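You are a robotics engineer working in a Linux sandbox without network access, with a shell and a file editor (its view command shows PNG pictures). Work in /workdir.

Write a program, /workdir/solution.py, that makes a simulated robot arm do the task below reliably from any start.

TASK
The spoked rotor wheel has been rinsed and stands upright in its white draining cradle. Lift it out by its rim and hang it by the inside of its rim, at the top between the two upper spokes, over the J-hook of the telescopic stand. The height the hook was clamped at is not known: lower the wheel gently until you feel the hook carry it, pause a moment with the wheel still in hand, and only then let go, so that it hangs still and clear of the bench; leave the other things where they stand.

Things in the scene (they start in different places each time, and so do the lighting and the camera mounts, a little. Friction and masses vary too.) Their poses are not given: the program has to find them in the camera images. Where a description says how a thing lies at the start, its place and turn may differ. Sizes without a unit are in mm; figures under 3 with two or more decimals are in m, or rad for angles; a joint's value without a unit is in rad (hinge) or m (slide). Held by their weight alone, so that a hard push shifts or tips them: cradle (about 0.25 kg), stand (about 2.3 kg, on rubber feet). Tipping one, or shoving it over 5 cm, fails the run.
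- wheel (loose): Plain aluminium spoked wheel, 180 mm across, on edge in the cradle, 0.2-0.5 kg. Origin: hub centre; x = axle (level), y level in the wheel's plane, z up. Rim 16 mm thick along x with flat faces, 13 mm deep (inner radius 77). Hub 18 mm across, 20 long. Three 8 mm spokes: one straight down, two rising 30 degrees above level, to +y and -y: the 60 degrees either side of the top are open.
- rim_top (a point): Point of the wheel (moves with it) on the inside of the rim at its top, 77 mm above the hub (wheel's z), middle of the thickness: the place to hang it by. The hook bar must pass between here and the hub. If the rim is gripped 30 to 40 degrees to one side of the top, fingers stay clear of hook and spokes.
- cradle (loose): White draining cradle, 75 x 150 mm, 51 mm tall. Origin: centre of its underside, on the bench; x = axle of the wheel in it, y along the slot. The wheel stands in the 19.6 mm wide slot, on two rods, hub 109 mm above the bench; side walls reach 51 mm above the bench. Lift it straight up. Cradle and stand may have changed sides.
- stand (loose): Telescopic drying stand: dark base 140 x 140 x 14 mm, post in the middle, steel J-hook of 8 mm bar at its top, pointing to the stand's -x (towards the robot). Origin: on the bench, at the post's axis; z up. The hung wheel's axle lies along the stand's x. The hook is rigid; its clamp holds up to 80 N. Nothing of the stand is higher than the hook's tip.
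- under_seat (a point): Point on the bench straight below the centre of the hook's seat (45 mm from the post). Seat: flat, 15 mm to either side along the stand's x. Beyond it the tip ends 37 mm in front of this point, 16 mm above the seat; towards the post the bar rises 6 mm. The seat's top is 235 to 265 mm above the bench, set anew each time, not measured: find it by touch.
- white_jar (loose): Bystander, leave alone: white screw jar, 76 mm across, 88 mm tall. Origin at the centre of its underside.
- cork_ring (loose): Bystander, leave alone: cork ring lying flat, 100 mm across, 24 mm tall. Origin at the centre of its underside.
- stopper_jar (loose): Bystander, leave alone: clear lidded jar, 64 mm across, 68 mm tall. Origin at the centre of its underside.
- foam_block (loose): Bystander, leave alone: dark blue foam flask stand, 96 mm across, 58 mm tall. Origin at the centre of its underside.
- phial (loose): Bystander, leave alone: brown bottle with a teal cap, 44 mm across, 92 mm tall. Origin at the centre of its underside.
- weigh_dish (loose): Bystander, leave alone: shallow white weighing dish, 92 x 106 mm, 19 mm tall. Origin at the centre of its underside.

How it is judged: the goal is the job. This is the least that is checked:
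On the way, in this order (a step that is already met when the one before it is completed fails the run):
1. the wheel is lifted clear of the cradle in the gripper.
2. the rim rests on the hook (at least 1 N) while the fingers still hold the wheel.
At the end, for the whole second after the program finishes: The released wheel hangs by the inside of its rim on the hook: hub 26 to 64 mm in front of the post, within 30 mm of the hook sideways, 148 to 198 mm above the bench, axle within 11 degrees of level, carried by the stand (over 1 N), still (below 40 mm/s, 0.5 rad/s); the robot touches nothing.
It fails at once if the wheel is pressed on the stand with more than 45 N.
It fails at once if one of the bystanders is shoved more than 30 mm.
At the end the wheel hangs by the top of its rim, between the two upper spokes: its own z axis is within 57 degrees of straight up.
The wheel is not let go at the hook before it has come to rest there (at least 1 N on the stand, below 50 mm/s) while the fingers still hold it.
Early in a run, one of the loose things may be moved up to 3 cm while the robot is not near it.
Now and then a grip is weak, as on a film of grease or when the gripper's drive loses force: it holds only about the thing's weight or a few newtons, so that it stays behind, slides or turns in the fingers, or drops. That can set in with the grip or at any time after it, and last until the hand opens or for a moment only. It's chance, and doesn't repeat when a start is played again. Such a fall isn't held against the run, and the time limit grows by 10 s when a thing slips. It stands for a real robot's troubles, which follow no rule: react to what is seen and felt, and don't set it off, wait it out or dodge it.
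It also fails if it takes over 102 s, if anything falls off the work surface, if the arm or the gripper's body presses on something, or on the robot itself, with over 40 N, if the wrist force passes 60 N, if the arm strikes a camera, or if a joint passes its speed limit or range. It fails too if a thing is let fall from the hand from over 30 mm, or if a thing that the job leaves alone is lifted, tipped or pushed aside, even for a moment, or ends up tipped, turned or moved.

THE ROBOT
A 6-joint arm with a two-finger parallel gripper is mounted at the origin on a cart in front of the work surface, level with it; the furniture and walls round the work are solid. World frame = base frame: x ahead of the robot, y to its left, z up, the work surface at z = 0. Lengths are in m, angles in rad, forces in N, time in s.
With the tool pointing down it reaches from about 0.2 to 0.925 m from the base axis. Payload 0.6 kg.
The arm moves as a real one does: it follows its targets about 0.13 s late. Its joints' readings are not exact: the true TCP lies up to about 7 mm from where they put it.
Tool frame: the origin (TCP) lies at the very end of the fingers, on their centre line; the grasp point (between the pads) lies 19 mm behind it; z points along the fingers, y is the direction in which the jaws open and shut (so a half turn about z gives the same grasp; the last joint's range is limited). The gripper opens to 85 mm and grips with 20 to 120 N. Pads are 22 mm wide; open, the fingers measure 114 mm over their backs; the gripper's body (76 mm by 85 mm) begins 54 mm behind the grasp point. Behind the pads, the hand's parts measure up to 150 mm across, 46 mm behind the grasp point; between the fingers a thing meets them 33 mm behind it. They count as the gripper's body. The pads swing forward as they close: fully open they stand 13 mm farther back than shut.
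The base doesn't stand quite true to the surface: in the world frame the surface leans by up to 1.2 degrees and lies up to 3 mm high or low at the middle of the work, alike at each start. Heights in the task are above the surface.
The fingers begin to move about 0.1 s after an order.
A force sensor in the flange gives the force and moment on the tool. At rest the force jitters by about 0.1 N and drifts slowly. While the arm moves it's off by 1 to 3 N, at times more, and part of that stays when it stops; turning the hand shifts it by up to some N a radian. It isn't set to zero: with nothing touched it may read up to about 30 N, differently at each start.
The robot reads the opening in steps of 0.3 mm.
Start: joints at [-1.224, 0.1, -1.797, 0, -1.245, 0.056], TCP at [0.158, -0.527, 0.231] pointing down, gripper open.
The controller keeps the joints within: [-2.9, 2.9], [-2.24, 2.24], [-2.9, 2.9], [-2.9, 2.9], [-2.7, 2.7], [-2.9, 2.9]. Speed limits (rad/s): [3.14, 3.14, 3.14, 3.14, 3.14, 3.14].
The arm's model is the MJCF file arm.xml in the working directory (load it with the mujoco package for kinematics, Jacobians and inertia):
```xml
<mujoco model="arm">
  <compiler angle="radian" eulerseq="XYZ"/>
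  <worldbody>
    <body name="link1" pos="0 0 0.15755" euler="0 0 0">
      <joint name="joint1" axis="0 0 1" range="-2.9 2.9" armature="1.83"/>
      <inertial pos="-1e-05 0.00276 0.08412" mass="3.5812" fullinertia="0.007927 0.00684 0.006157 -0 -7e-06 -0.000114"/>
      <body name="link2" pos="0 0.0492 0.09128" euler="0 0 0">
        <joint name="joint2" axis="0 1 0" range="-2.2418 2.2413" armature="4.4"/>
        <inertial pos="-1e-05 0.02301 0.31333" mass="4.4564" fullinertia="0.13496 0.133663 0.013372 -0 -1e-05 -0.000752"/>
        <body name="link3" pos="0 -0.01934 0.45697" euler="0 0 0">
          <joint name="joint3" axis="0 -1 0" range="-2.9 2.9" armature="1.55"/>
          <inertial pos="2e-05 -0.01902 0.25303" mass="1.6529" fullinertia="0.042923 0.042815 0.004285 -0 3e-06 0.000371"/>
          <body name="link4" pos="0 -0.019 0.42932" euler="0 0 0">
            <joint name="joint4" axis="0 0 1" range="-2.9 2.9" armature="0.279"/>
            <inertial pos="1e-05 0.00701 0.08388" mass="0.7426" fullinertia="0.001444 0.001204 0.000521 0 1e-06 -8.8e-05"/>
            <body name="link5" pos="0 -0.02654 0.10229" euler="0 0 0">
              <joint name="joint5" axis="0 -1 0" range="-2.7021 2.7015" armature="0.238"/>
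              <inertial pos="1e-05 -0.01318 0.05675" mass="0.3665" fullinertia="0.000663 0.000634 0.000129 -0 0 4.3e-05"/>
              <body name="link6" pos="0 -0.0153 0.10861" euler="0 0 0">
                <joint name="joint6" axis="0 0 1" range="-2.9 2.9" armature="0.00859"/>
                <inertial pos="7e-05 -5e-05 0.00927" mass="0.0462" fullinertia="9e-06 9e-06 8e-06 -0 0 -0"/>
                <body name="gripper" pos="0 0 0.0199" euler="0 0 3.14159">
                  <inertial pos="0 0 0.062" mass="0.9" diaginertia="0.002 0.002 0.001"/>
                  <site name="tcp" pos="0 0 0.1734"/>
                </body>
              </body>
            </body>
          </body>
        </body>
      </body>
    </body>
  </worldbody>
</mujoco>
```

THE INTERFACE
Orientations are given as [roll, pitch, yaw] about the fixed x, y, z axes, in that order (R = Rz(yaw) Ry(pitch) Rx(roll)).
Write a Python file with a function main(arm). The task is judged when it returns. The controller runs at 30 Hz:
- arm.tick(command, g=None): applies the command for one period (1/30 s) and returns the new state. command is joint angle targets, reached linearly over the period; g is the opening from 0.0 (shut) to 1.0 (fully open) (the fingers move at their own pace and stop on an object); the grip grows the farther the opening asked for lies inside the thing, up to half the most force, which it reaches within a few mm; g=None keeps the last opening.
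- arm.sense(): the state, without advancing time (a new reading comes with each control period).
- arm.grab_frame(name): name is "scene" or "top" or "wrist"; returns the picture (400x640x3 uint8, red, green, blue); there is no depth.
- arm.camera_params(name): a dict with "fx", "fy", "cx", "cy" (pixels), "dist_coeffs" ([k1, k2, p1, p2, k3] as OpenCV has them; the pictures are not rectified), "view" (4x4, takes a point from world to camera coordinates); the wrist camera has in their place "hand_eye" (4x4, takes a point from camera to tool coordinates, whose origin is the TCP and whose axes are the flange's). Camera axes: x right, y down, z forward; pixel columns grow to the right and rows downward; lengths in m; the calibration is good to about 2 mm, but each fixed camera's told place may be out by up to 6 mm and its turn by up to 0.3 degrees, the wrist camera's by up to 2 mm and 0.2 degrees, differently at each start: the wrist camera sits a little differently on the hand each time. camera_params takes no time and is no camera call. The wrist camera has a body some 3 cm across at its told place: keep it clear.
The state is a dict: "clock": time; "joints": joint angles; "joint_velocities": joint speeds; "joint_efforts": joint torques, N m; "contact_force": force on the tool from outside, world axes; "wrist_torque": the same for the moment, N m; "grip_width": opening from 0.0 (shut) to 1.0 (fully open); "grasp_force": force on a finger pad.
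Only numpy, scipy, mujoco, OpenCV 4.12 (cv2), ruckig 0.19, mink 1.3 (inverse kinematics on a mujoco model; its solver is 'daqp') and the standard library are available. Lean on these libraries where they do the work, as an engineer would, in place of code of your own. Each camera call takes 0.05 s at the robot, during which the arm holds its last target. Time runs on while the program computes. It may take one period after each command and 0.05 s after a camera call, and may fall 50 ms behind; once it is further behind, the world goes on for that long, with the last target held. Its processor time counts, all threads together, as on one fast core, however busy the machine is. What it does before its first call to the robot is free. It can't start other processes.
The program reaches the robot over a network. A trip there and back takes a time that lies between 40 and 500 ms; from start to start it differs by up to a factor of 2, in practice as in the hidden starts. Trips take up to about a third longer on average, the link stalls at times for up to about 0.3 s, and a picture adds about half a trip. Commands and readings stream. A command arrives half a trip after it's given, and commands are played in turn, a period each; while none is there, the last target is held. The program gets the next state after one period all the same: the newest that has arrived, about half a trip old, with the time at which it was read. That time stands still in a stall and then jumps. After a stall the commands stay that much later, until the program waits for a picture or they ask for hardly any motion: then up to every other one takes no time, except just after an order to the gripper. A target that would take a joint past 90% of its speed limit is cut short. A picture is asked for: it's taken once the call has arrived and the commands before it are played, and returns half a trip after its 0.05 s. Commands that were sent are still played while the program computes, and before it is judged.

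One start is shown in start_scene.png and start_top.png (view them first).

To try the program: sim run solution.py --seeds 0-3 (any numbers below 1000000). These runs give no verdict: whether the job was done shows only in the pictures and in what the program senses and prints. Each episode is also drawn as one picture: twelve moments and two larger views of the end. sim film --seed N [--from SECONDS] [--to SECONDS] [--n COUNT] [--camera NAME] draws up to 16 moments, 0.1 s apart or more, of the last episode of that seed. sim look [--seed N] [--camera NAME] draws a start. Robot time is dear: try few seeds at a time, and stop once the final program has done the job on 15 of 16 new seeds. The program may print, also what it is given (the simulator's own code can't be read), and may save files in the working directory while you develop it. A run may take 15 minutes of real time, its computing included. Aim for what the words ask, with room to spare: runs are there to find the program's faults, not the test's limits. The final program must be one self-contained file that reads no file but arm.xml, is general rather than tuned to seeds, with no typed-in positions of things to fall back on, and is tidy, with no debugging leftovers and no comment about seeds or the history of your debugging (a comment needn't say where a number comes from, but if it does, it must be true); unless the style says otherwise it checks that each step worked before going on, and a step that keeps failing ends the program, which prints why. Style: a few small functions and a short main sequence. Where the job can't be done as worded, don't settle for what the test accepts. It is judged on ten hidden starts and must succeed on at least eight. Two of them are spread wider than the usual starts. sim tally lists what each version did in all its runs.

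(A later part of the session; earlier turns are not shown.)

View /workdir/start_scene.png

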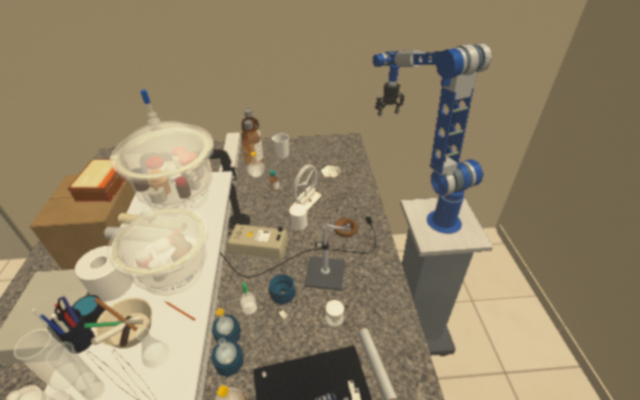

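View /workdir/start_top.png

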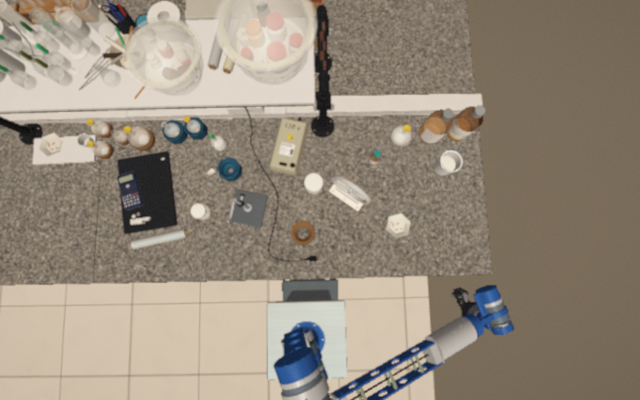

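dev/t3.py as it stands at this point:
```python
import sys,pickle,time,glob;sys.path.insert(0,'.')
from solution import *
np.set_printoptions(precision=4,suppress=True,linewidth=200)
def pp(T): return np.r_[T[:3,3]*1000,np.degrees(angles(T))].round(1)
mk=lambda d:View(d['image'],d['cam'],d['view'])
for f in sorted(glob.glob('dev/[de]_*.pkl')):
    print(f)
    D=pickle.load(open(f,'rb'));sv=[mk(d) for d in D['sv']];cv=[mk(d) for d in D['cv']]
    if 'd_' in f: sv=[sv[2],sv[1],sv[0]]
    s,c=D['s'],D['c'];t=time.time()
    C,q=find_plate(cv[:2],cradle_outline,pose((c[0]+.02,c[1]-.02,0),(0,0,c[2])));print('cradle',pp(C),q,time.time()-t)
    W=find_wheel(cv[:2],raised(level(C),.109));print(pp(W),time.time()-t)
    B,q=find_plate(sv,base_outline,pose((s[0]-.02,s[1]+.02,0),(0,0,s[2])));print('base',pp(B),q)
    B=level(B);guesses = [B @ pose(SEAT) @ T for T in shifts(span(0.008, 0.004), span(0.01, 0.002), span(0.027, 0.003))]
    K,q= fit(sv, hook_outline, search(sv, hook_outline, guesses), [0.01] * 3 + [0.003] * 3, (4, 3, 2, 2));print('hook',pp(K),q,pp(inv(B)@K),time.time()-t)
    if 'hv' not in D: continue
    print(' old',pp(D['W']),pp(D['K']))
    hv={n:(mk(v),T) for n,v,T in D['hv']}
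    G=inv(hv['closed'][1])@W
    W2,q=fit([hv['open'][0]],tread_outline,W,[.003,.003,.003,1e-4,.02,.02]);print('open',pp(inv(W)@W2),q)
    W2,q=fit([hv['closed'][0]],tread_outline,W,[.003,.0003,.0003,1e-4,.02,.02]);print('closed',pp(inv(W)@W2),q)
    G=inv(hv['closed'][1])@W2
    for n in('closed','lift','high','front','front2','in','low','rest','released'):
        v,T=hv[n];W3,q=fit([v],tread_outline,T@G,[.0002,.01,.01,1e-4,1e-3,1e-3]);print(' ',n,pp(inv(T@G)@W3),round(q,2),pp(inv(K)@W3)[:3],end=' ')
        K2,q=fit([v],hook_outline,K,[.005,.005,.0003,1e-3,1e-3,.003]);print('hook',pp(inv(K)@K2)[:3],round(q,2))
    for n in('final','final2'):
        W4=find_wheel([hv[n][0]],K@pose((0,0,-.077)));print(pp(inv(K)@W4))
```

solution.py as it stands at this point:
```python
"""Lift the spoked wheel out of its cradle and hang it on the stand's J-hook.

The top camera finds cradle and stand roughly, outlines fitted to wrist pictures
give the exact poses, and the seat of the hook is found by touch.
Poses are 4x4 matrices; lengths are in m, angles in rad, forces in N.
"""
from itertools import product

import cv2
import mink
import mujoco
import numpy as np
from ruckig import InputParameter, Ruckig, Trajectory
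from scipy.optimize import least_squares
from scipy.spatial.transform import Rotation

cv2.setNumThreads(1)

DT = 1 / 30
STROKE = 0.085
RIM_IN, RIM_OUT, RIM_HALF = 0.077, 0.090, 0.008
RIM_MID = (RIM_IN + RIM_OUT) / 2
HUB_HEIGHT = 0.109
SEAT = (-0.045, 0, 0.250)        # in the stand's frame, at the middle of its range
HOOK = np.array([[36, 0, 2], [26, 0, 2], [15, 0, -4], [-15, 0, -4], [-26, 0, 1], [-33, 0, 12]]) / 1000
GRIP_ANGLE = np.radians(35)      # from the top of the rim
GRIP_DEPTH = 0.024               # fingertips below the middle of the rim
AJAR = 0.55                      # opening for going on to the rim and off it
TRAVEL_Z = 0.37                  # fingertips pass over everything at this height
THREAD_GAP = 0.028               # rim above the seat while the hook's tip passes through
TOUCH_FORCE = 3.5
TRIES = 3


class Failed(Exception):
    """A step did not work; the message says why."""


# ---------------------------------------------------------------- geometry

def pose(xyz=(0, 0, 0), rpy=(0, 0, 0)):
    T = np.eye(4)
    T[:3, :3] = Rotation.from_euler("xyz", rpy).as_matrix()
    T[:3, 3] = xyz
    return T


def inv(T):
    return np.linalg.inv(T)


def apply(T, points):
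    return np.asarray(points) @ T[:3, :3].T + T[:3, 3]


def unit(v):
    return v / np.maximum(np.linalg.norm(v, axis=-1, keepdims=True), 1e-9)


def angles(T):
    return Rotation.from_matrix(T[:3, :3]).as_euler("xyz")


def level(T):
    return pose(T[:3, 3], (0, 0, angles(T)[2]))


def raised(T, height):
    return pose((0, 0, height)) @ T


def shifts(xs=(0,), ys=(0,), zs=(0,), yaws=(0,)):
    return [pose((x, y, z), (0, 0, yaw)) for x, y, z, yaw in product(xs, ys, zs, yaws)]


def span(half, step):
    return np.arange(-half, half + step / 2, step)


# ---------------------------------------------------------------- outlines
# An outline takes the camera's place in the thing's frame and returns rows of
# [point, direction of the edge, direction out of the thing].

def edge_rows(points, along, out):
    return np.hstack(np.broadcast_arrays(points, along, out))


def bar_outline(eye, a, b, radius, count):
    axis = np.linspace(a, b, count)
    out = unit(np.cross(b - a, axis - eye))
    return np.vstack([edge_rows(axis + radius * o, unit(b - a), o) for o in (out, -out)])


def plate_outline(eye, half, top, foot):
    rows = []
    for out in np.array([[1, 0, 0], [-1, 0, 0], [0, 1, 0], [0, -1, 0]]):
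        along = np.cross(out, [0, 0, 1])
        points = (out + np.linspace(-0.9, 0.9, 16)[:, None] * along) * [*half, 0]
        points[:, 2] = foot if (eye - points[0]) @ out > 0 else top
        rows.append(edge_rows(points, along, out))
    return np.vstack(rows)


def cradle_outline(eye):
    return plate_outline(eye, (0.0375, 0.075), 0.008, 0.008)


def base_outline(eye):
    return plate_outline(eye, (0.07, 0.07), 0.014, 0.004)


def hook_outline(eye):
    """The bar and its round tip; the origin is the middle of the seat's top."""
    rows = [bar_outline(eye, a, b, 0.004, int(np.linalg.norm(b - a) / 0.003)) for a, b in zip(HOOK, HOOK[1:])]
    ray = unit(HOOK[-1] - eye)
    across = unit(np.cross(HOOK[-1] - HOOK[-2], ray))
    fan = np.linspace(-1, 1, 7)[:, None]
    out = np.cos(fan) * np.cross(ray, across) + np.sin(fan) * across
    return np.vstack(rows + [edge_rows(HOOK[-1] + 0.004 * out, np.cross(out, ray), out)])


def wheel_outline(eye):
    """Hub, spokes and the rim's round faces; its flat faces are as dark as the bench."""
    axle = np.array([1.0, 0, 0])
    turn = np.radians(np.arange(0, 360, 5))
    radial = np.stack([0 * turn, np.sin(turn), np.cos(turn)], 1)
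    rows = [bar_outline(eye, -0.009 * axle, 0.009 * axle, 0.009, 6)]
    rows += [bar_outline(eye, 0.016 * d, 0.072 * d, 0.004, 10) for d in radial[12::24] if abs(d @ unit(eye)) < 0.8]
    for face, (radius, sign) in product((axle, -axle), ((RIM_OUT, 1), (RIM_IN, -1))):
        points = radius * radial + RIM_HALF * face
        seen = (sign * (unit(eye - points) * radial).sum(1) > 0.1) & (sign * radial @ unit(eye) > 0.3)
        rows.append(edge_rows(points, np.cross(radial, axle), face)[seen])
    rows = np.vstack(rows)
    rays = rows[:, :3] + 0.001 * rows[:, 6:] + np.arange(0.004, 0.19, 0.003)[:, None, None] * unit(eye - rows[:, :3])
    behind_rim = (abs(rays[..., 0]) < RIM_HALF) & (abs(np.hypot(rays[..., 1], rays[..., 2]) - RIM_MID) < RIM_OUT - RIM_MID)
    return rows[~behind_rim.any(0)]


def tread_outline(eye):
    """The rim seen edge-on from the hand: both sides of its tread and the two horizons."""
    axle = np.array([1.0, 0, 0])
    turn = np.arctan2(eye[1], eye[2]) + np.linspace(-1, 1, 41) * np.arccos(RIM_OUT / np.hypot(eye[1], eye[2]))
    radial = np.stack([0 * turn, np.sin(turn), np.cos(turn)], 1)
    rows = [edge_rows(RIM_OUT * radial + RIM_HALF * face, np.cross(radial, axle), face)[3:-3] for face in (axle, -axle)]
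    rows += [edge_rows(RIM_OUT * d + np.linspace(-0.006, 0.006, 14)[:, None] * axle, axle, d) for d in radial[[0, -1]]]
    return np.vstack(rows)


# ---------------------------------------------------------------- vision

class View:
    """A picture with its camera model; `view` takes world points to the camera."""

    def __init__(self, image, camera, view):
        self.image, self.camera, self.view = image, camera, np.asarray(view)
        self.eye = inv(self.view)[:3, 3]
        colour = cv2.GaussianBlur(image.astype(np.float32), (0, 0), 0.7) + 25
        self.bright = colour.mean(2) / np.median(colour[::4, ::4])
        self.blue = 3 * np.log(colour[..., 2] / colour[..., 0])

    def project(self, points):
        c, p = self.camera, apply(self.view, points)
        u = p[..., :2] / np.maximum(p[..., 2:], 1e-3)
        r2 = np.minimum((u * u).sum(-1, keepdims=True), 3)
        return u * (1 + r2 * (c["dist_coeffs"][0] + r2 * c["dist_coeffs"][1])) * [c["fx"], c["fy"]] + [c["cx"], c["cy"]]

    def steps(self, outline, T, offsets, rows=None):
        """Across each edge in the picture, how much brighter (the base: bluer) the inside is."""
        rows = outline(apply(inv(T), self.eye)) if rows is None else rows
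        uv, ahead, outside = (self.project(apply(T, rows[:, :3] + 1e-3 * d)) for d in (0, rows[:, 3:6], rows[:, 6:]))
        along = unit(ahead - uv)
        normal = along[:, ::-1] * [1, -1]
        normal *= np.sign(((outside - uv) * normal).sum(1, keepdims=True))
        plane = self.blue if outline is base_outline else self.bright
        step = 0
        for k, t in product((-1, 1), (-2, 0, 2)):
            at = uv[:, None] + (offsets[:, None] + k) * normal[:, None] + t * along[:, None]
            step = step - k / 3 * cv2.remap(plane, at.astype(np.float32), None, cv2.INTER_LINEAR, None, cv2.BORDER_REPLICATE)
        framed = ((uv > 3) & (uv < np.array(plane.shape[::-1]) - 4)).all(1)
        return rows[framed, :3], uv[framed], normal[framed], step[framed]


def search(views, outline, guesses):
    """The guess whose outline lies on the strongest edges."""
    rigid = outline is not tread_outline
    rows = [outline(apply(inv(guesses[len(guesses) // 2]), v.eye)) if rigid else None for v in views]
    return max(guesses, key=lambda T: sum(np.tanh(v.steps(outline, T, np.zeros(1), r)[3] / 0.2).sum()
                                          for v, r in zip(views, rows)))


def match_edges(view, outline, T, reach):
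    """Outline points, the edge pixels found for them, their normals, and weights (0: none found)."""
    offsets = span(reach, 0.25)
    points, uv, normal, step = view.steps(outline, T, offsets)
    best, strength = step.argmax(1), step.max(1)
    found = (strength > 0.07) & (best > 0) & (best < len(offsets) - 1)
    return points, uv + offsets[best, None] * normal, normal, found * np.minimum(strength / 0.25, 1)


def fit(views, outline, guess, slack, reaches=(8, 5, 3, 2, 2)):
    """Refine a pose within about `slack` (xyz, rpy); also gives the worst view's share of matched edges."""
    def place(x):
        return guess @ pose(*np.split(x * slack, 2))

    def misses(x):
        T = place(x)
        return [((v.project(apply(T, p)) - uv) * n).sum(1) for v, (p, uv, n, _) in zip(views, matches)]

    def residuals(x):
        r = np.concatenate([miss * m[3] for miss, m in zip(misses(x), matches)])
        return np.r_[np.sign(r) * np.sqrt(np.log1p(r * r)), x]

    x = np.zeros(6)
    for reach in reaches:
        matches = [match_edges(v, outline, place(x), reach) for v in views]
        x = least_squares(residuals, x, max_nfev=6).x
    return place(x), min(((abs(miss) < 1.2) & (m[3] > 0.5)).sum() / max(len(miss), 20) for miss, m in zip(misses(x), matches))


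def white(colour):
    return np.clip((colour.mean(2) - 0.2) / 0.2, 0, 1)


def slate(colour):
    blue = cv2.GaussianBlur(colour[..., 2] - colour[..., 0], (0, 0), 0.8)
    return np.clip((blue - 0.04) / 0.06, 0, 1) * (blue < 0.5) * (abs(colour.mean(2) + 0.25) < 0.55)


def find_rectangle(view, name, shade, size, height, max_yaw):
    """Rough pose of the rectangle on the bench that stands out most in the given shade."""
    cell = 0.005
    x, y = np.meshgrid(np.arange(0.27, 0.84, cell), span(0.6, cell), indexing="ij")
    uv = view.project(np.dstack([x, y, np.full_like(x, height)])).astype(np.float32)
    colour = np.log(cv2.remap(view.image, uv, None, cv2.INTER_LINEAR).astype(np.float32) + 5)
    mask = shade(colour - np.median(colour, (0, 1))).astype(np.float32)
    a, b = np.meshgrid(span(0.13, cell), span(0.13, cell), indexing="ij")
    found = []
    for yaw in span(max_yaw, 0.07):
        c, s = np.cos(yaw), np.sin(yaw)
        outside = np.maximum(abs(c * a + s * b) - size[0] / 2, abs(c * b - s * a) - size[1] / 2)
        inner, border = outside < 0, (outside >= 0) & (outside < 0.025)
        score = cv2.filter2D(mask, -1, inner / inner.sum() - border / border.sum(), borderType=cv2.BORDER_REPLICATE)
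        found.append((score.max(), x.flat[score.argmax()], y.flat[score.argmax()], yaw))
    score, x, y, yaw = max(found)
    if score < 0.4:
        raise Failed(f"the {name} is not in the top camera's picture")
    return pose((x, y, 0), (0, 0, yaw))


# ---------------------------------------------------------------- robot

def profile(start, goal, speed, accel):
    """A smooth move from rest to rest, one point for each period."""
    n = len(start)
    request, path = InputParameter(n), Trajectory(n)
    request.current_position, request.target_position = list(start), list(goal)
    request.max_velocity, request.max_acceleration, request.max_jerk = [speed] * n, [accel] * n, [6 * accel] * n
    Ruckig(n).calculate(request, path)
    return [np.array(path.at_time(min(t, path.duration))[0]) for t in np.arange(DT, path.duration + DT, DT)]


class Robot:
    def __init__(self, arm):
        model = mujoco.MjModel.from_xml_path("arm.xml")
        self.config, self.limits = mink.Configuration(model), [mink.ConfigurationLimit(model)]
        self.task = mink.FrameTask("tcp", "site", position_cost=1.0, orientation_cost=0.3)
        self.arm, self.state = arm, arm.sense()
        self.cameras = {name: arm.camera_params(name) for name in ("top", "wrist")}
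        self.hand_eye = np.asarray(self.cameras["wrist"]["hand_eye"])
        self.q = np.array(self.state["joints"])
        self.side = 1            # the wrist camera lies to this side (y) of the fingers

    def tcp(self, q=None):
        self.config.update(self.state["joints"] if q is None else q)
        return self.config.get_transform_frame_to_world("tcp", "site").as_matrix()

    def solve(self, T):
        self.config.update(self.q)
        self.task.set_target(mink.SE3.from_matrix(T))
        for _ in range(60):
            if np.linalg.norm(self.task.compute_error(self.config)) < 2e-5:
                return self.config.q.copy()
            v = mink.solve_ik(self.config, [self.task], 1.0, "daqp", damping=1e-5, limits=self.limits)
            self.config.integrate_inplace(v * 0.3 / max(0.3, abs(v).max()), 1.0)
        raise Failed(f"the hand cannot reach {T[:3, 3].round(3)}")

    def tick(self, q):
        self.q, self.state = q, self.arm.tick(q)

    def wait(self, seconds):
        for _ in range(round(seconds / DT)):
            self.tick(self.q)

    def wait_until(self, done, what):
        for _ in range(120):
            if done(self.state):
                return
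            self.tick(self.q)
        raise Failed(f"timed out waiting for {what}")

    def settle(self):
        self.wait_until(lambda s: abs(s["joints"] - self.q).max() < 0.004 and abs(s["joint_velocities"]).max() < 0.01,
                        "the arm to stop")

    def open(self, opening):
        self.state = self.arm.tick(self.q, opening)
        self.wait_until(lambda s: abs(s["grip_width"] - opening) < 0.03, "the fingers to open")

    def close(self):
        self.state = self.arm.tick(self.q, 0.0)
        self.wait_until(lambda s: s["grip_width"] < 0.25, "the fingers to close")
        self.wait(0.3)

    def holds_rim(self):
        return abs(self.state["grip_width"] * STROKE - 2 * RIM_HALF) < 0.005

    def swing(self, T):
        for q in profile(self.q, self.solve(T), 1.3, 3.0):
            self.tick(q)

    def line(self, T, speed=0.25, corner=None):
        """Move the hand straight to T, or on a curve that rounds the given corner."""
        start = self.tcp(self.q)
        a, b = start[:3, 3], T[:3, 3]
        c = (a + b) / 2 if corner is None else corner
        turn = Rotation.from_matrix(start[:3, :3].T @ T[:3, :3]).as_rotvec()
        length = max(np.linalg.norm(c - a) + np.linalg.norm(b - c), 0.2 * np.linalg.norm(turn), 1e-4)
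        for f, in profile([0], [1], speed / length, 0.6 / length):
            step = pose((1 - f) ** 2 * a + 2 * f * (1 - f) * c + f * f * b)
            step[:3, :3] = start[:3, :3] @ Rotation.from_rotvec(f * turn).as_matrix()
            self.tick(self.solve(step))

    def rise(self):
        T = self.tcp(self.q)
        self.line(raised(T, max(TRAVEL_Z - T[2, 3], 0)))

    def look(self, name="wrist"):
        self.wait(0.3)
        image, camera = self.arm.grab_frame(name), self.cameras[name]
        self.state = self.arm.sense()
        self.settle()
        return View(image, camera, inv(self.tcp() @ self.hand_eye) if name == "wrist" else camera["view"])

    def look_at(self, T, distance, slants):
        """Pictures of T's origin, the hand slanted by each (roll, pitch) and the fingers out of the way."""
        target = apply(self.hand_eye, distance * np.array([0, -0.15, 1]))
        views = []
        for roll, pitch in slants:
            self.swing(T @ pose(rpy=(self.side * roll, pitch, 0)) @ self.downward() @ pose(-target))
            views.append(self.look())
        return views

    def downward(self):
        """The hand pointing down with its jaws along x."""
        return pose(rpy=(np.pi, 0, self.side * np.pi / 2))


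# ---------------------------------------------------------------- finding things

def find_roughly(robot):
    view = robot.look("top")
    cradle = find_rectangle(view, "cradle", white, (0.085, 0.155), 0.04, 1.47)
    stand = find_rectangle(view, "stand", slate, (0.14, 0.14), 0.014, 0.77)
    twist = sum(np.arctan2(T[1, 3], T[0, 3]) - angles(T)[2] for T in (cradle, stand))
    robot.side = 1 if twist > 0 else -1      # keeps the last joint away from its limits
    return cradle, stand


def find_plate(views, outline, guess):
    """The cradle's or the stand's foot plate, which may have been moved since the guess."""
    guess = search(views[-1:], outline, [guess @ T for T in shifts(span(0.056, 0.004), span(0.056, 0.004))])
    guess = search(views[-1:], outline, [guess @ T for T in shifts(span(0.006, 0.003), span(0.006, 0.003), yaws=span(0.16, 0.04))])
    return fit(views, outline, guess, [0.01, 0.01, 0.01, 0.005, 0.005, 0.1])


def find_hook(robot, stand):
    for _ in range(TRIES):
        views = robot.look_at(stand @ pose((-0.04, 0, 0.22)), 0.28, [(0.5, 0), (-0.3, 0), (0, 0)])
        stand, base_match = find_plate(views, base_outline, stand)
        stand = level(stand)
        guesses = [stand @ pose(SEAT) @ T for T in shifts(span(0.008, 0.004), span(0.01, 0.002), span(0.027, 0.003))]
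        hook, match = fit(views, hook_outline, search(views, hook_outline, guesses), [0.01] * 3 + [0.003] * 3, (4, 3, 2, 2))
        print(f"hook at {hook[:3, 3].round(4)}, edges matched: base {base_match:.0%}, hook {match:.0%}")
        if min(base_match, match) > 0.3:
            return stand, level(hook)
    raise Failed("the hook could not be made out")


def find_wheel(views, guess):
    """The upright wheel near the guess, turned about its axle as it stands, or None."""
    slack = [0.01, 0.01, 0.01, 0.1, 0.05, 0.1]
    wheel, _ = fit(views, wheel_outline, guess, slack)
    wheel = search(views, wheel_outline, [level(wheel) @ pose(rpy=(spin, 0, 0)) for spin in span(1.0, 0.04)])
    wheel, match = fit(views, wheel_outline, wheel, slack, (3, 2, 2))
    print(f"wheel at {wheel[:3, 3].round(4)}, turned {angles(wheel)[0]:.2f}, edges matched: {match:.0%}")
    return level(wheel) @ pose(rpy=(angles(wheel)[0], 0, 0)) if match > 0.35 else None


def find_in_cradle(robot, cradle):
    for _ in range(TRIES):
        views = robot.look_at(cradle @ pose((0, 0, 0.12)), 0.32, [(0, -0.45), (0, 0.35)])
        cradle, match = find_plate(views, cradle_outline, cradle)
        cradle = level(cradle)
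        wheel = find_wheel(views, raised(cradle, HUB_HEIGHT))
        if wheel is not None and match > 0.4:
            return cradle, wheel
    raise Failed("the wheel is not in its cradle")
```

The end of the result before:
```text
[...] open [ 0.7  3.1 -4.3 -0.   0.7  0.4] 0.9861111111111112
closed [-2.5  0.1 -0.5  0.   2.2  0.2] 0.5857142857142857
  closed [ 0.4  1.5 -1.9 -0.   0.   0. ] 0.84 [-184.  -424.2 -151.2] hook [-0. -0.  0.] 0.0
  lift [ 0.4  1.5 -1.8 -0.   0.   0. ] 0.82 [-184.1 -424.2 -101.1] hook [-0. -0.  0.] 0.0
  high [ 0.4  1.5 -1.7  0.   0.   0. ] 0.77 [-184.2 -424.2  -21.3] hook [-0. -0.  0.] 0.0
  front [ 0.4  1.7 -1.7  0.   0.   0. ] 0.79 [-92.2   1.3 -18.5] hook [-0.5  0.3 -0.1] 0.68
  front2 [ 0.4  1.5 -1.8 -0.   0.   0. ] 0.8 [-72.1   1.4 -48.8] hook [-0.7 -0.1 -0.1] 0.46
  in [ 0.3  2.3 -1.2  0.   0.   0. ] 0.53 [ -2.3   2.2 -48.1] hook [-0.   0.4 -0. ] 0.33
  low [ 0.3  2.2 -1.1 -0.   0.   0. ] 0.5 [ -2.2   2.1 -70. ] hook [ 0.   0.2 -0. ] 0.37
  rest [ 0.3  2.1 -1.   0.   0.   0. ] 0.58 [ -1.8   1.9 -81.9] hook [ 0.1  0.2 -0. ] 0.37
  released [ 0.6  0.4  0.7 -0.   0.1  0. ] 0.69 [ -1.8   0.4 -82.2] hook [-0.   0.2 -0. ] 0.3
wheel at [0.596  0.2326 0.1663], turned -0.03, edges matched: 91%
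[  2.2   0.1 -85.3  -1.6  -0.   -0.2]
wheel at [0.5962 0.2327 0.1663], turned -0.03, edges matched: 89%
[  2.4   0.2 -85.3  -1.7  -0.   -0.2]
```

```bash
cd /workdir; cat > dev/dr.py <<'E'
import sys,pickle,time,glob;sys.path.insert(0,'/workdir')
from solution import *
np.set_printoptions(precision=4,suppress=True,linewidth=200)
def pp(T): return np.r_[T[:3,3]*1000,np.degrees(angles(T))].round(1)
mk=lambda d:View(d['image'],d['cam'],d['view'])
def draw(v, items, k=3, box=(200,0,400,400)):
    im=cv2.resize(v.image[...,::-1],None,fx=k,fy=k,interpolation=cv2.INTER_CUBIC)
    for i,(outline,T) in enumerate(items):
        for p in v.project(apply(T,outline(apply(inv(T),v.eye))[:,:3])): cv2.circle(im,tuple(((p+.5)*k-.5).round().astype(int).tolist()),2,[(0,0,255),(0,160,0),(255,0,0)][i],-1)
    return im[box[1]*k:box[3]*k,box[0]*k:box[2]*k]
E
cat > dev/t4.py <<'E'
from dr import *
D=pickle.load(open('dev/e_575580.pkl','rb'));hv={n:(mk(v),T) for n,v,T in D['hv']}
W=D['W'];G=inv(hv['closed'][1])@W
cv2.imwrite('m.png',np.hstack([draw(hv['above'][0],[(tread_outline,W),(wheel_outline,W)]),draw(hv['open'][0],[(tread_outline,W),(wheel_outline,W)]),draw(hv['rest'][0],[(tread_outline,hv['rest'][1]@G),(hook_outline,D['K'])],box=(130,0,400,400))]))
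E
python dev/t4.py
```

View /workdir/m.png

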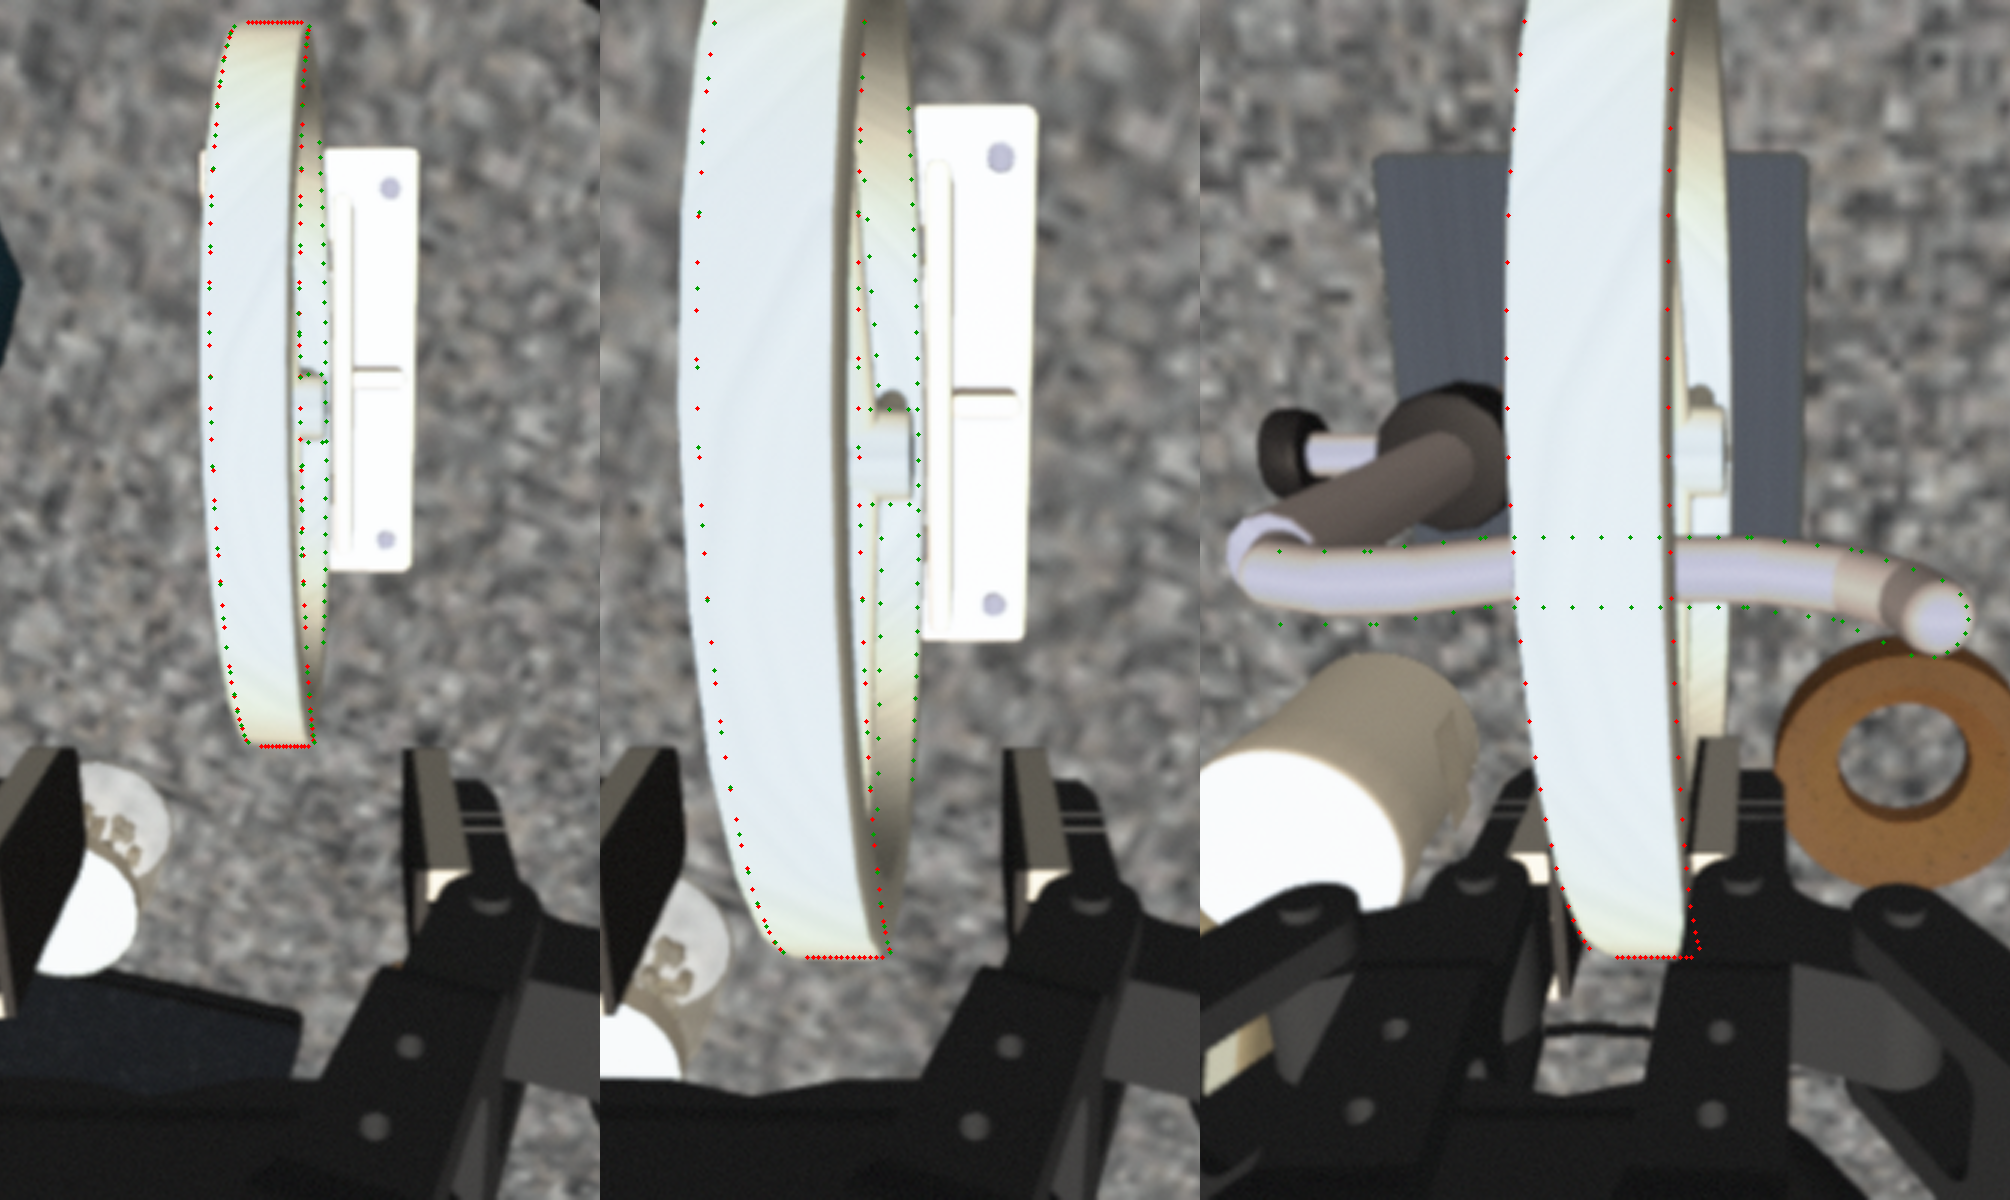

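```bash
cd /workdir; python - <<'E'
s=open('solution.py').read()
s=s.replace("""    return np.asarray(points) @ T[:3, :3].T + T[:3, 3]
""","""    \"\"\"Transform points by a pose, or by each pose of a stack.\"\"\"
    return np.asarray(points) @ np.swapaxes(T[..., :3, :3], -1, -2) + (T[:3, 3] if T.ndim == 2 else T[:, None, :3, 3])
""")
s=s.replace("""    return [pose((x, y, z), (0, 0, yaw)) for x, y, z, yaw in product(xs, ys, zs, yaws)]
""","""    turns = np.array([pose(rpy=(0, 0, yaw)) for yaw in yaws])
    grid = np.tile(np.eye(4), (len(xs) * len(ys) * len(zs), 1, 1, 1))
    grid[:, 0, :3, 3] = list(product(xs, ys, zs))
    return (grid @ turns).reshape(-1, 4, 4)
""")
a=s.index("    def steps(self");b=s.index("def fit(views")
s=s[:a]+'''    def framed(self, uv):
        return ((uv > 3) & (uv < np.array(self.bright.shape[::-1]) - 4)).all(-1)

    def edges(self, outline, T):
        """The outline's points, and for each its pixel and its outward normal in the picture."""
        rows = outline(apply(inv(T), self.eye))
        uv, ahead, outside = (self.project(apply(T, rows[:, :3] + 1e-3 * d)) for d in (0, rows[:, 3:6], rows[:, 6:]))
        normal = unit(ahead - uv)[:, ::-1] * [1, -1]
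        return rows[:, :3], uv, normal * np.sign(((outside - uv) * normal).sum(1, keepdims=True))

    def contrast(self, outline, uv, normal):
        """How much brighter (the stand's base: bluer) the picture is just inside these pixels than outside."""
        plane, step = self.blue if outline is base_outline else self.bright, 0
        for out, along in product((-1, 1), (-2, 0, 2)):
            at = uv + out * normal + along * normal[:, ::-1] * [1, -1]
            step = step - out / 3 * cv2.remap(plane, at.astype(np.float32), None, cv2.INTER_LINEAR)
        return step * self.framed(uv)


def scores(views, outline, guesses):
    """For a stack of nearby poses, how well each one's outline lies on edges."""
    total = 0
    for view in views:
        points, _, normal = view.edges(outline, guesses[len(guesses) // 2])
        total = total + np.tanh(view.contrast(outline, view.project(apply(guesses, points)), normal) / 0.2).sum(1)
    return total


def slide_search(views, outline, guesses):
    return guesses[scores(views, outline, guesses).argmax()]


def turn_search(views, outline, guesses):
    """As slide_search, for guesses so far apart that each has an outline of its own."""
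    return max(guesses, key=lambda T: scores(views, outline, T[None])[0])


def match_edges(view, outline, T, reach):
    """Outline points in the picture, the edge pixels found for them, their normals, and weights (0: none found)."""
    points, uv, normal = view.edges(outline, T)
    offsets = span(reach, 0.25)
    step = view.contrast(outline, uv + offsets[:, None, None] * normal, normal)
    best, strength = step.argmax(0), step.max(0)
    weight = (strength > 0.07) * (best > 0) * (best < len(offsets) - 1) * np.minimum(strength / 0.25, 1)
    return [a[view.framed(uv)] for a in (points, uv + offsets[best, None] * normal, normal, weight)]


'''+s[b:]
s=s.replace("RIM_OUT * radial + RIM_HALF * face, np.cross(radial, axle), face)[3:-3]","RIM_OUT * radial + TREAD_HALF * face, np.cross(radial, axle), face)[3:-3]")
s=s.replace("HUB_HEIGHT = 0.109\n","TREAD_HALF = 0.0076              # the bright band is a little narrower than the rim\nHUB_HEIGHT = 0.109\n")
s=s[:s.index("def find_plate")]+'''def find_plate(views, outline, guess):
    """The cradle's or the stand's foot plate, which may have been moved since the guess."""
    guess = slide_search(views[-1:], outline, guess @ shifts(span(0.06, 0.004), span(0.06, 0.004), yaws=span(0.12, 0.12)))
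    guess = slide_search(views[-1:], outline, guess @ shifts(span(0.006, 0.002), span(0.006, 0.002), yaws=span(0.12, 0.03)))
    plate, match = fit(views, outline, guess, [0.01, 0.01, 0.01, 0.005, 0.005, 0.1])
    return level(plate), match


def find_hook(robot, stand):
    """Poses of the stand's base and of the hook's seat."""
    for _ in range(TRIES):
        views = robot.look_at(stand @ pose((-0.04, 0, 0.22)), 0.28, [(0.5, 0), (-0.3, 0), (0, 0)])
        stand, base_match = find_plate(views, base_outline, stand)
        guess = raised(stand, -stand[2, 3]) @ pose(SEAT)
        guess = slide_search(views, hook_outline, guess @ shifts(span(0.009, 0.003), span(0.012, 0.002), span(0.039, 0.003)))
        hook, match = fit(views, hook_outline, guess, [0.01, 0.01, 0.01, 0.003, 0.003, 0.003], (4, 3, 2, 2))
        print(f"hook at {hook[:3, 3].round(4)}, edges matched: base {base_match:.0%}, hook {match:.0%}")
        if min(base_match, match) > 0.25:
            return stand, level(hook)
    raise Failed("the hook could not be made out")


def check_hook(view, stand, hook):
    """The hook's pose once more, from in front of it, in case the stand has been moved."""
    moves = shifts(span(0.036, 0.002), span(0.036, 0.002))
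    score = scores([view], hook_outline, hook @ moves) + scores([view], base_outline, stand @ moves)
    found, match = fit([view], hook_outline, hook @ moves[score.argmax()], [0.005, 0.005, 1e-4, 1e-3, 1e-3, 0.01], (4, 3, 2))
    moved = apply(inv(hook), found[:3, 3])
    print(f"hook seen again {(1000 * moved).round(1)} mm off, edges matched: {match:.0%}")
    if match < 0.25:
        raise Failed("the hook is not to be seen in front of the wheel")
    return level(found) if np.linalg.norm(moved) > 0.003 else hook


def find_wheel(views, guess):
    """The upright wheel near the guess, turned about its axle as it stands, or None."""
    slack = [0.01, 0.01, 0.01, 0.1, 0.05, 0.1]
    wheel, _ = fit(views, wheel_outline, guess, slack)
    wheel = turn_search(views, wheel_outline, [level(wheel) @ spun(spin) for spin in span(1.0, 0.05)])
    wheel, match = fit(views, wheel_outline, wheel, slack, (3, 2, 2))
    print(f"wheel at {wheel[:3, 3].round(4)}, turned {angles(wheel)[0]:.2f}, edges matched: {match:.0%}")
    return level(wheel) @ spun(angles(wheel)[0]) if match > 0.35 else None


def find_in_cradle(robot, cradle):
    """Poses of the cradle and of the wheel in it."""
    for _ in range(TRIES):
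        views = robot.look_at(raised(cradle, 0.12), 0.32, [(0, -0.45), (0, 0.35)])
        cradle, match = find_plate(views, cradle_outline, cradle)
        wheel = find_wheel(views, raised(cradle, HUB_HEIGHT))
        if wheel is not None and match > 0.4:
            return cradle, wheel
    raise Failed("the wheel is not in its cradle")


def track(robot, view, held):
    """The wheel's pose in the hand now; `held` itself is returned if it has not slipped."""
    if not robot.holds_rim():
        raise Slipped("the wheel has left the fingers")
    hand = robot.tcp()
    plane = hand @ inv(robot.downward())
    plane[:3, 3], plane[:3, :3] = (hand @ held)[:3, 3], (hand @ held @ spun(-angles(inv(plane) @ hand @ held)[0]))[:3, :3]
    y, z = apply(inv(plane), hand[:3, 3])[1:]
    guesses = [plane @ pose((0, y - RIM_MID * np.sin(a), z + depth - RIM_MID * np.cos(a)))
               for a in robot.side * -np.arange(-0.4, 1.1, 0.04) for depth in np.arange(-0.004, 0.042, 0.003)]
    seen, match = fit([view], tread_outline, turn_search([view], tread_outline, guesses), [1e-5, 0.01, 0.01, 1e-5, 1e-5, 1e-5], (5, 3, 2))
    if match < 0.4:
        raise Failed("the wheel cannot be made out in the hand")
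    slip = apply(inv(plane), seen[:3, 3])
    print(f"{robot.state['clock']:.1f} slip {(1000*slip).round(1)} {match:.2f}")
    if np.linalg.norm(slip) < 0.003:
        return held
    turn = np.arcsin(np.clip((y - slip[1]) / RIM_MID, -1, 1)) - np.arcsin(np.clip(y / RIM_MID, -1, 1))
    print(f"the wheel has slipped {(1000 * slip[1:]).round(1)} mm and turned {turn:.2f} in the fingers")
    return inv(hand) @ seen @ spun(-turn) @ inv(plane) @ hand @ held


# ---------------------------------------------------------------- the job

def pick(robot, wheel):
    """Grip the rim beside its top and ease the wheel off its rods; returns its pose in the hand."""
    rim = RIM_MID * np.array([0, -robot.side * np.sin(GRIP_ANGLE), np.cos(GRIP_ANGLE)])
    grip = wheel @ pose(rim - [0, 0, GRIP_DEPTH]) @ robot.downward()
    robot.open(AJAR)
    robot.line(grip @ pose((0, 0, -0.07)))
    seen, match = fit([robot.look()], tread_outline, wheel, [0.003, 0.003, 1e-3, 1e-5, 0.02, 0.02])
    if match < 0.4 or np.linalg.norm(seen[:3, 3] - wheel[:3, 3]) > 0.005:
        raise Slipped("the wheel is no longer where it was seen")
    robot.line(grip, 0.12)
    robot.close()
    seen, match = fit([robot.look()], tread_outline, wheel, [0.003, 1e-5, 1e-5, 1e-5, 0.02, 0.02])
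    if match < 0.4 or not robot.holds_rim():
        raise Slipped("the fingers missed the rim")
    held = inv(robot.tcp()) @ seen
    robot.line(raised(grip, 0.02), 0.05)
    now = track(robot, robot.look(), held)
    if now is not held:
        robot.line(raised(robot.tcp(robot.q), wheel[2, 3] - (robot.tcp() @ now)[2, 3]), 0.03)
        raise Slipped("the grip is too weak to lift the wheel")
    return held


def hand_at(hook, held, gap, out=0.0, spin=0.0):
    """The hand's pose that holds the top of the rim `gap` above the seat and `out` in front of it."""
    hand = hook @ spun(spin) @ pose((-out, 0, gap - RIM_IN)) @ inv(held)
    return hand


def carry(robot, stand, hook, held, plumb):
    """Lift the wheel straight out, bring it round to the front of the hook and pass it over the tip."""
    front = hand_at(hook, held, 0.05, out=0.10)
    robot.line(raised(robot.tcp(robot.q), front[2, 3] - robot.tcp(robot.q)[2, 3]))
    corner = front[:3, 3] + hook[:3, 1] * apply(inv(hook), robot.tcp(robot.q)[:3, 3])[1]
    robot.line(front, 0.35, corner)
    view = robot.look()
    held, hook = track(robot, view, held), check_hook(view, stand, hook)
    spin = angles(inv(hook) @ robot.tcp() @ held)[0]
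    robot.line(hand_at(hook, held, THREAD_GAP, 0.06, spin))
    robot.line(hand_at(hook, held, THREAD_GAP, 0, spin), 0.08)
    return hook @ spun(plumb), held


def lower(robot, depth):
    """Creep down until the force rises, then ease that to about the wheel's weight; False if it never does."""
    def load():
        return np.mean(robot.forces[-4:]) - free

    free, start = np.mean(robot.forces[-8:]), robot.tcp(robot.q)
    for drop in np.arange(0, depth, CREEP * DT):
        robot.tick(robot.solve(raised(start, -drop)))
        if load() > 0.75 * REST_FORCE:
            for _ in range(2 * TRIES):
                robot.wait(0.8)
                if abs(load() - REST_FORCE) < 1.5:
                    print(f"the hook carries the wheel: {load():.1f} N", drop)
                    return True
                robot.line(raised(robot.tcp(robot.q), np.clip(load() - REST_FORCE, -10, 10) / STIFFNESS))
            return False
    return False


def seat(robot, hook, held):
    """Lower the wheel on to the hook, hub plumb below it, and pause there."""
    for _ in range(TRIES):
        now = track(robot, robot.look(), held)
        if now is not held:
            held = now
        robot.line(hand_at(hook, held, 0.003), 0.04)
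        if track(robot, robot.look(), held) is held:
            break
    felt = lower(robot, 0.018)
    for _ in range(TRIES):
        robot.wait(0.5)
        now = track(robot, robot.look(), held)
        if not felt and now is held:
            raise Failed("the hook was not felt under the rim")
        off = apply(inv(hook), (robot.tcp() @ now)[:3, 3])[1]
        print('off',off)
        if abs(off) < 0.003:
            return
        robot.line(hook @ spun(-off / RIM_IN) @ inv(hook) @ robot.tcp(robot.q), 0.02)
    raise Failed("the wheel will not rest plumb on the hook")


def let_go(robot):
    robot.open(AJAR)
    robot.line(robot.tcp(robot.q) @ pose((0, 0, -0.06)), 0.1)
    robot.rise()


def check_hanging(robot, hook):
    hung = hook @ pose((0, 0, -RIM_IN))
    views = robot.look_at(level(hung) @ pose((0, 0, 0.03)), 0.33, [(0, -0.4)]) + [robot.look() for _ in range(5)]
    for v in views:
        wheel = find_wheel([v], hung)
        print('   hub',(1000*apply(inv(hung),wheel[:3,3])).round(1))


def main(arm):
    robot = Robot(arm)
    try:
        cradle, stand = find_roughly(robot)
        robot.rise()
        stand, hook = find_hook(robot, stand)
        for _ in range(TRIES):
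            try:
                cradle, wheel = find_in_cradle(robot, cradle)
                held = pick(robot, wheel)
                up = wheel[:3, 3] - cradle[:3, 3]
                plumb = np.clip(-up @ hook[:3, 1] / up[2], -0.02, 0.02)
                hook, held = carry(robot, stand, hook, held, plumb)
                seat(robot, hook, held)
                let_go(robot)
                check_hanging(robot, hook)
                return
            except Slipped as why:
                print(f"trying again: {why}")
                let_go(robot)
        raise Failed("the wheel kept slipping")
    except Failed as why:
        print(f"stopped: {why}")
'''
s=s.replace('''def shifts(''','''def spun(angle):
    """A turn about x, the wheel's axle."""
    c, s = np.cos(angle), np.sin(angle)
    return np.array([[1, 0, 0, 0], [0, c, -s, 0], [0, s, c, 0], [0, 0, 0, 1.0]])


def shifts(''')
s=s.replace("TOUCH_FORCE = 3.5\n","CREEP = 0.0025                   # speed of the search for the seat\nREST_FORCE = 4.0                 # what the hook takes before the hand lets go\nSTIFFNESS = 7000                 # of arm and grip against the hook, N/m\n")
s=s.replace('''says why."""
''','''says why."""


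class Slipped(Exception):
    """The wheel is not held as it should be and has to be picked up anew."""
''')
s=s.replace("        self.q, self.state = q, self.arm.tick(q)\n","        self.q, self.state = q, self.arm.tick(q)\n        self.forces.append(self.state[\"contact_force\"][2])\n")
s=s.replace("        self.side = 1  ","        self.forces = []         # upward force on the hand, period by period\n        self.side = 1  ")
open('solution.py','w').write(s)
E
cat > dev/t5.py <<'E'
from dr import *
class R(Robot):
    def __init__(s,side): s.side=side;s.state={'grip_width':.18,'clock':0}
    def tcp(s,q=None): return s.T
for f in sorted(glob.glob('dev/[de]_*.pkl')):
    print(f)
    D=pickle.load(open(f,'rb'));sv=[mk(d) for d in D['sv']];cv=[mk(d) for d in D['cv']]
    if 'd_' in f: sv=[sv[2],sv[1],sv[0]]
    s,c=D['s'],D['c'];t=time.time();r=R(D.get('side',1))
    r.look_at=lambda *a:cv[:2];C,W=find_in_cradle(r,pose((c[0]+.02,c[1]-.02,0),(0,0,c[2])));print(pp(C),time.time()-t)
    r.look_at=lambda *a:sv;B,K=find_hook(r,pose((s[0]-.02,s[1]+.02,0),(0,0,s[2])));print(time.time()-t)
    if 'hv' not in D: continue
    hv={n:(mk(v),T) for n,v,T in D['hv']}
    W2,q=fit([hv['above'][0]],tread_outline,W,[0.003, 0.003, 1e-3, 1e-5, 0.02, 0.02]);print('above',pp(inv(W)@W2),q)
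    W2,q=fit([hv['open'][0]],tread_outline,W,[.003,.003,.003,1e-4,.02,.02]);print('open',pp(inv(W)@W2),q)
    W2,q=fit([hv['closed'][0]],tread_outline,W,[.003,1e-5,1e-5,1e-5,.02,.02]);print('closed',pp(inv(W)@W2),q)
    G=inv(hv['closed'][1])@W2
    for n in('closed','lift','high','front','front2','in','low','rest','released'):
        v,r.T=hv[n];t=time.time();track(r,v,G)
    print(time.time()-t)
    d=pose((.02,-.02,0));check_hook(hv['front'][0],d@B,d@K);check_hook(hv['front'][0],B,K)
E
python dev/t5.py
```

```text
dev/d_500600.pkl
wheel at [0.6001 0.2669 0.0943], turned -0.02, edges matched: 59%
[598.5 265.  -11.5   0.    0.    3.6] 1.741743803024292
hook at [ 0.4823 -0.2215  0.2358], edges matched: base 42%, hook 51%
2.079681396484375
dev/d_545550.pkl
wheel at [ 0.5424 -0.2458  0.1031], turned -0.04, edges matched: 61%
[ 541.3 -246.5   -2.8    0.     0.   -26.1] 0.7178568840026855
hook at [0.5121 0.2663 0.2419], edges matched: base 48%, hook 33%
1.0841162204742432
dev/d_570500.pkl
wheel at [ 0.508  -0.1222  0.1036], turned -0.00, edges matched: 55%
[ 506.8 -123.7   -1.1    0.     0.    22.3] 0.4865138530731201
hook at [0.5425 0.3392 0.2467], edges matched: base 62%, hook 40%
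0.861518383026123
dev/e_575580.pkl
wheel at [0.5783 0.2635 0.0939], turned -0.02, edges matched: 65%
[576.9 261.4 -11.9   0.    0.   22.9] 0.5816500186920166
hook at [ 0.5097 -0.164   0.2373], edges matched: base 50%, hook 54%
0.8744387626647949
above [-0.1 -0.2 -0.9  0.   1.6 -0.2] 0.9795918367346939
open [-0.3 -0.1  0.6  0.   1.6 -0. ] 1.0
closed [-0.1  0.   0.  -0.   0.5 -0.3] 0.9428571428571428
0.0 slip [-0.   0.3  0.1] 0.93
0.0 slip [-0.   0.4  0. ] 0.93
0.0 slip [-0.   0.4  0. ] 0.93
0.0 slip [-0.   0.7  0. ] 0.93
0.0 slip [-0.   0.4  0. ] 0.93
0.0 slip [-0.   0.5  0. ] 0.93
0.0 slip [-0.   0.4 -0. ] 0.93
0.0 slip [-0.  -0.2  0.3] 0.94
0.0 slip [ 0.  -3.7  6.8] 0.66
the wheel has slipped [-3.7  6.8] mm and turned 0.06 in the fingers
0.5165629386901855
hook seen again [-21.   20.1  -0. ] mm off, edges matched: 75%
hook seen again [-1.  0. -0.] mm off, edges matched: 79%
dev/e_585425.pkl
wheel at [ 0.4266 -0.2832  0.1057], turned -0.02, edges matched: 67%
[ 425.4 -284.5   -0.2    0.     0.   -33.6] 0.7765696048736572
hook at [0.5646 0.2582 0.2462], edges matched: base 44%, hook 54%
1.0942726135253906
above [ 1.2  0.2  1.1 -0.  -0.2  0. ] 0.8571428571428571
open [ 1.3 -0.5  1.9  0.   0.   0.1] 0.9714285714285714
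closed [-1.5 -0.   0.  -0.   0.8 -0.2] 0.7571428571428571
0.0 slip [ 0.  -1.3  0.5] 0.89
0.0 slip [ 0. -2. -0.] 0.87
0.0 slip [ 0.  -1.7 -0.1] 0.90
0.0 slip [ 0.  -2.   0.1] 0.86
0.0 slip [ 0.  -1.9  0.1] 0.86
0.0 slip [ 0.  -2.1 -0.1] 0.86
0.0 slip [ 0.  -2.1  0. ] 0.84
0.0 slip [ 0.  -0.7  1.2] 0.86
0.0 slip [ 0.  -3.4 -0. ] 0.56
the wheel has slipped [-3.4 -0. ] mm and turned 0.05 in the fingers
0.360431432723999
hook seen again [-16.7  22.5  -0. ] mm off, edges matched: 84%
hook seen again [ 0.3 -0.2 -0. ] mm off, edges matched: 84%
dev/e_615530.pkl
wheel at [ 0.5383 -0.2289  0.1029], turned -0.00, edges matched: 65%
[ 537.  -230.1   -2.5    0.     0.    -9.6] 0.36371827125549316
hook at [0.594  0.2319 0.2517], edges matched: base 45%, hook 53%
0.6187670230865479
above [-0.9  0.1 -0.7 -0.   1.3  0. ] 0.9489795918367347
open [-0.7 -0.  -0.3  0.   1.1  0.1] 1.0
closed [-1.  -0.  -0.   0.   1.  -0.1] 0.9
0.0 slip [ 0.  -0.2 -0. ] 0.91
0.0 slip [ 0.  -0.2  0. ] 0.91
0.0 slip [ 0.  -0.1  0. ] 0.90
0.0 slip [ 0.  -0.2  0.1] 0.90
0.0 slip [ 0.  -0.3  0. ] 0.91
0.0 slip [-0.   0.8  0.3] 0.74
0.0 slip [-0.   0.9  0.3] 0.73
0.0 slip [-0.   0.9  0.5] 0.76
0.0 slip [ 0.  -1.7  3.9] 0.71
the wheel has slipped [-1.7  3.9] mm and turned 0.02 in the fingers
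0.4558844566345215
hook seen again [-11.9  25.1  -0. ] mm off, edges matched: 61%
hook seen again [ 1.4  0.3 -0. ] mm off, edges matched: 60%
```

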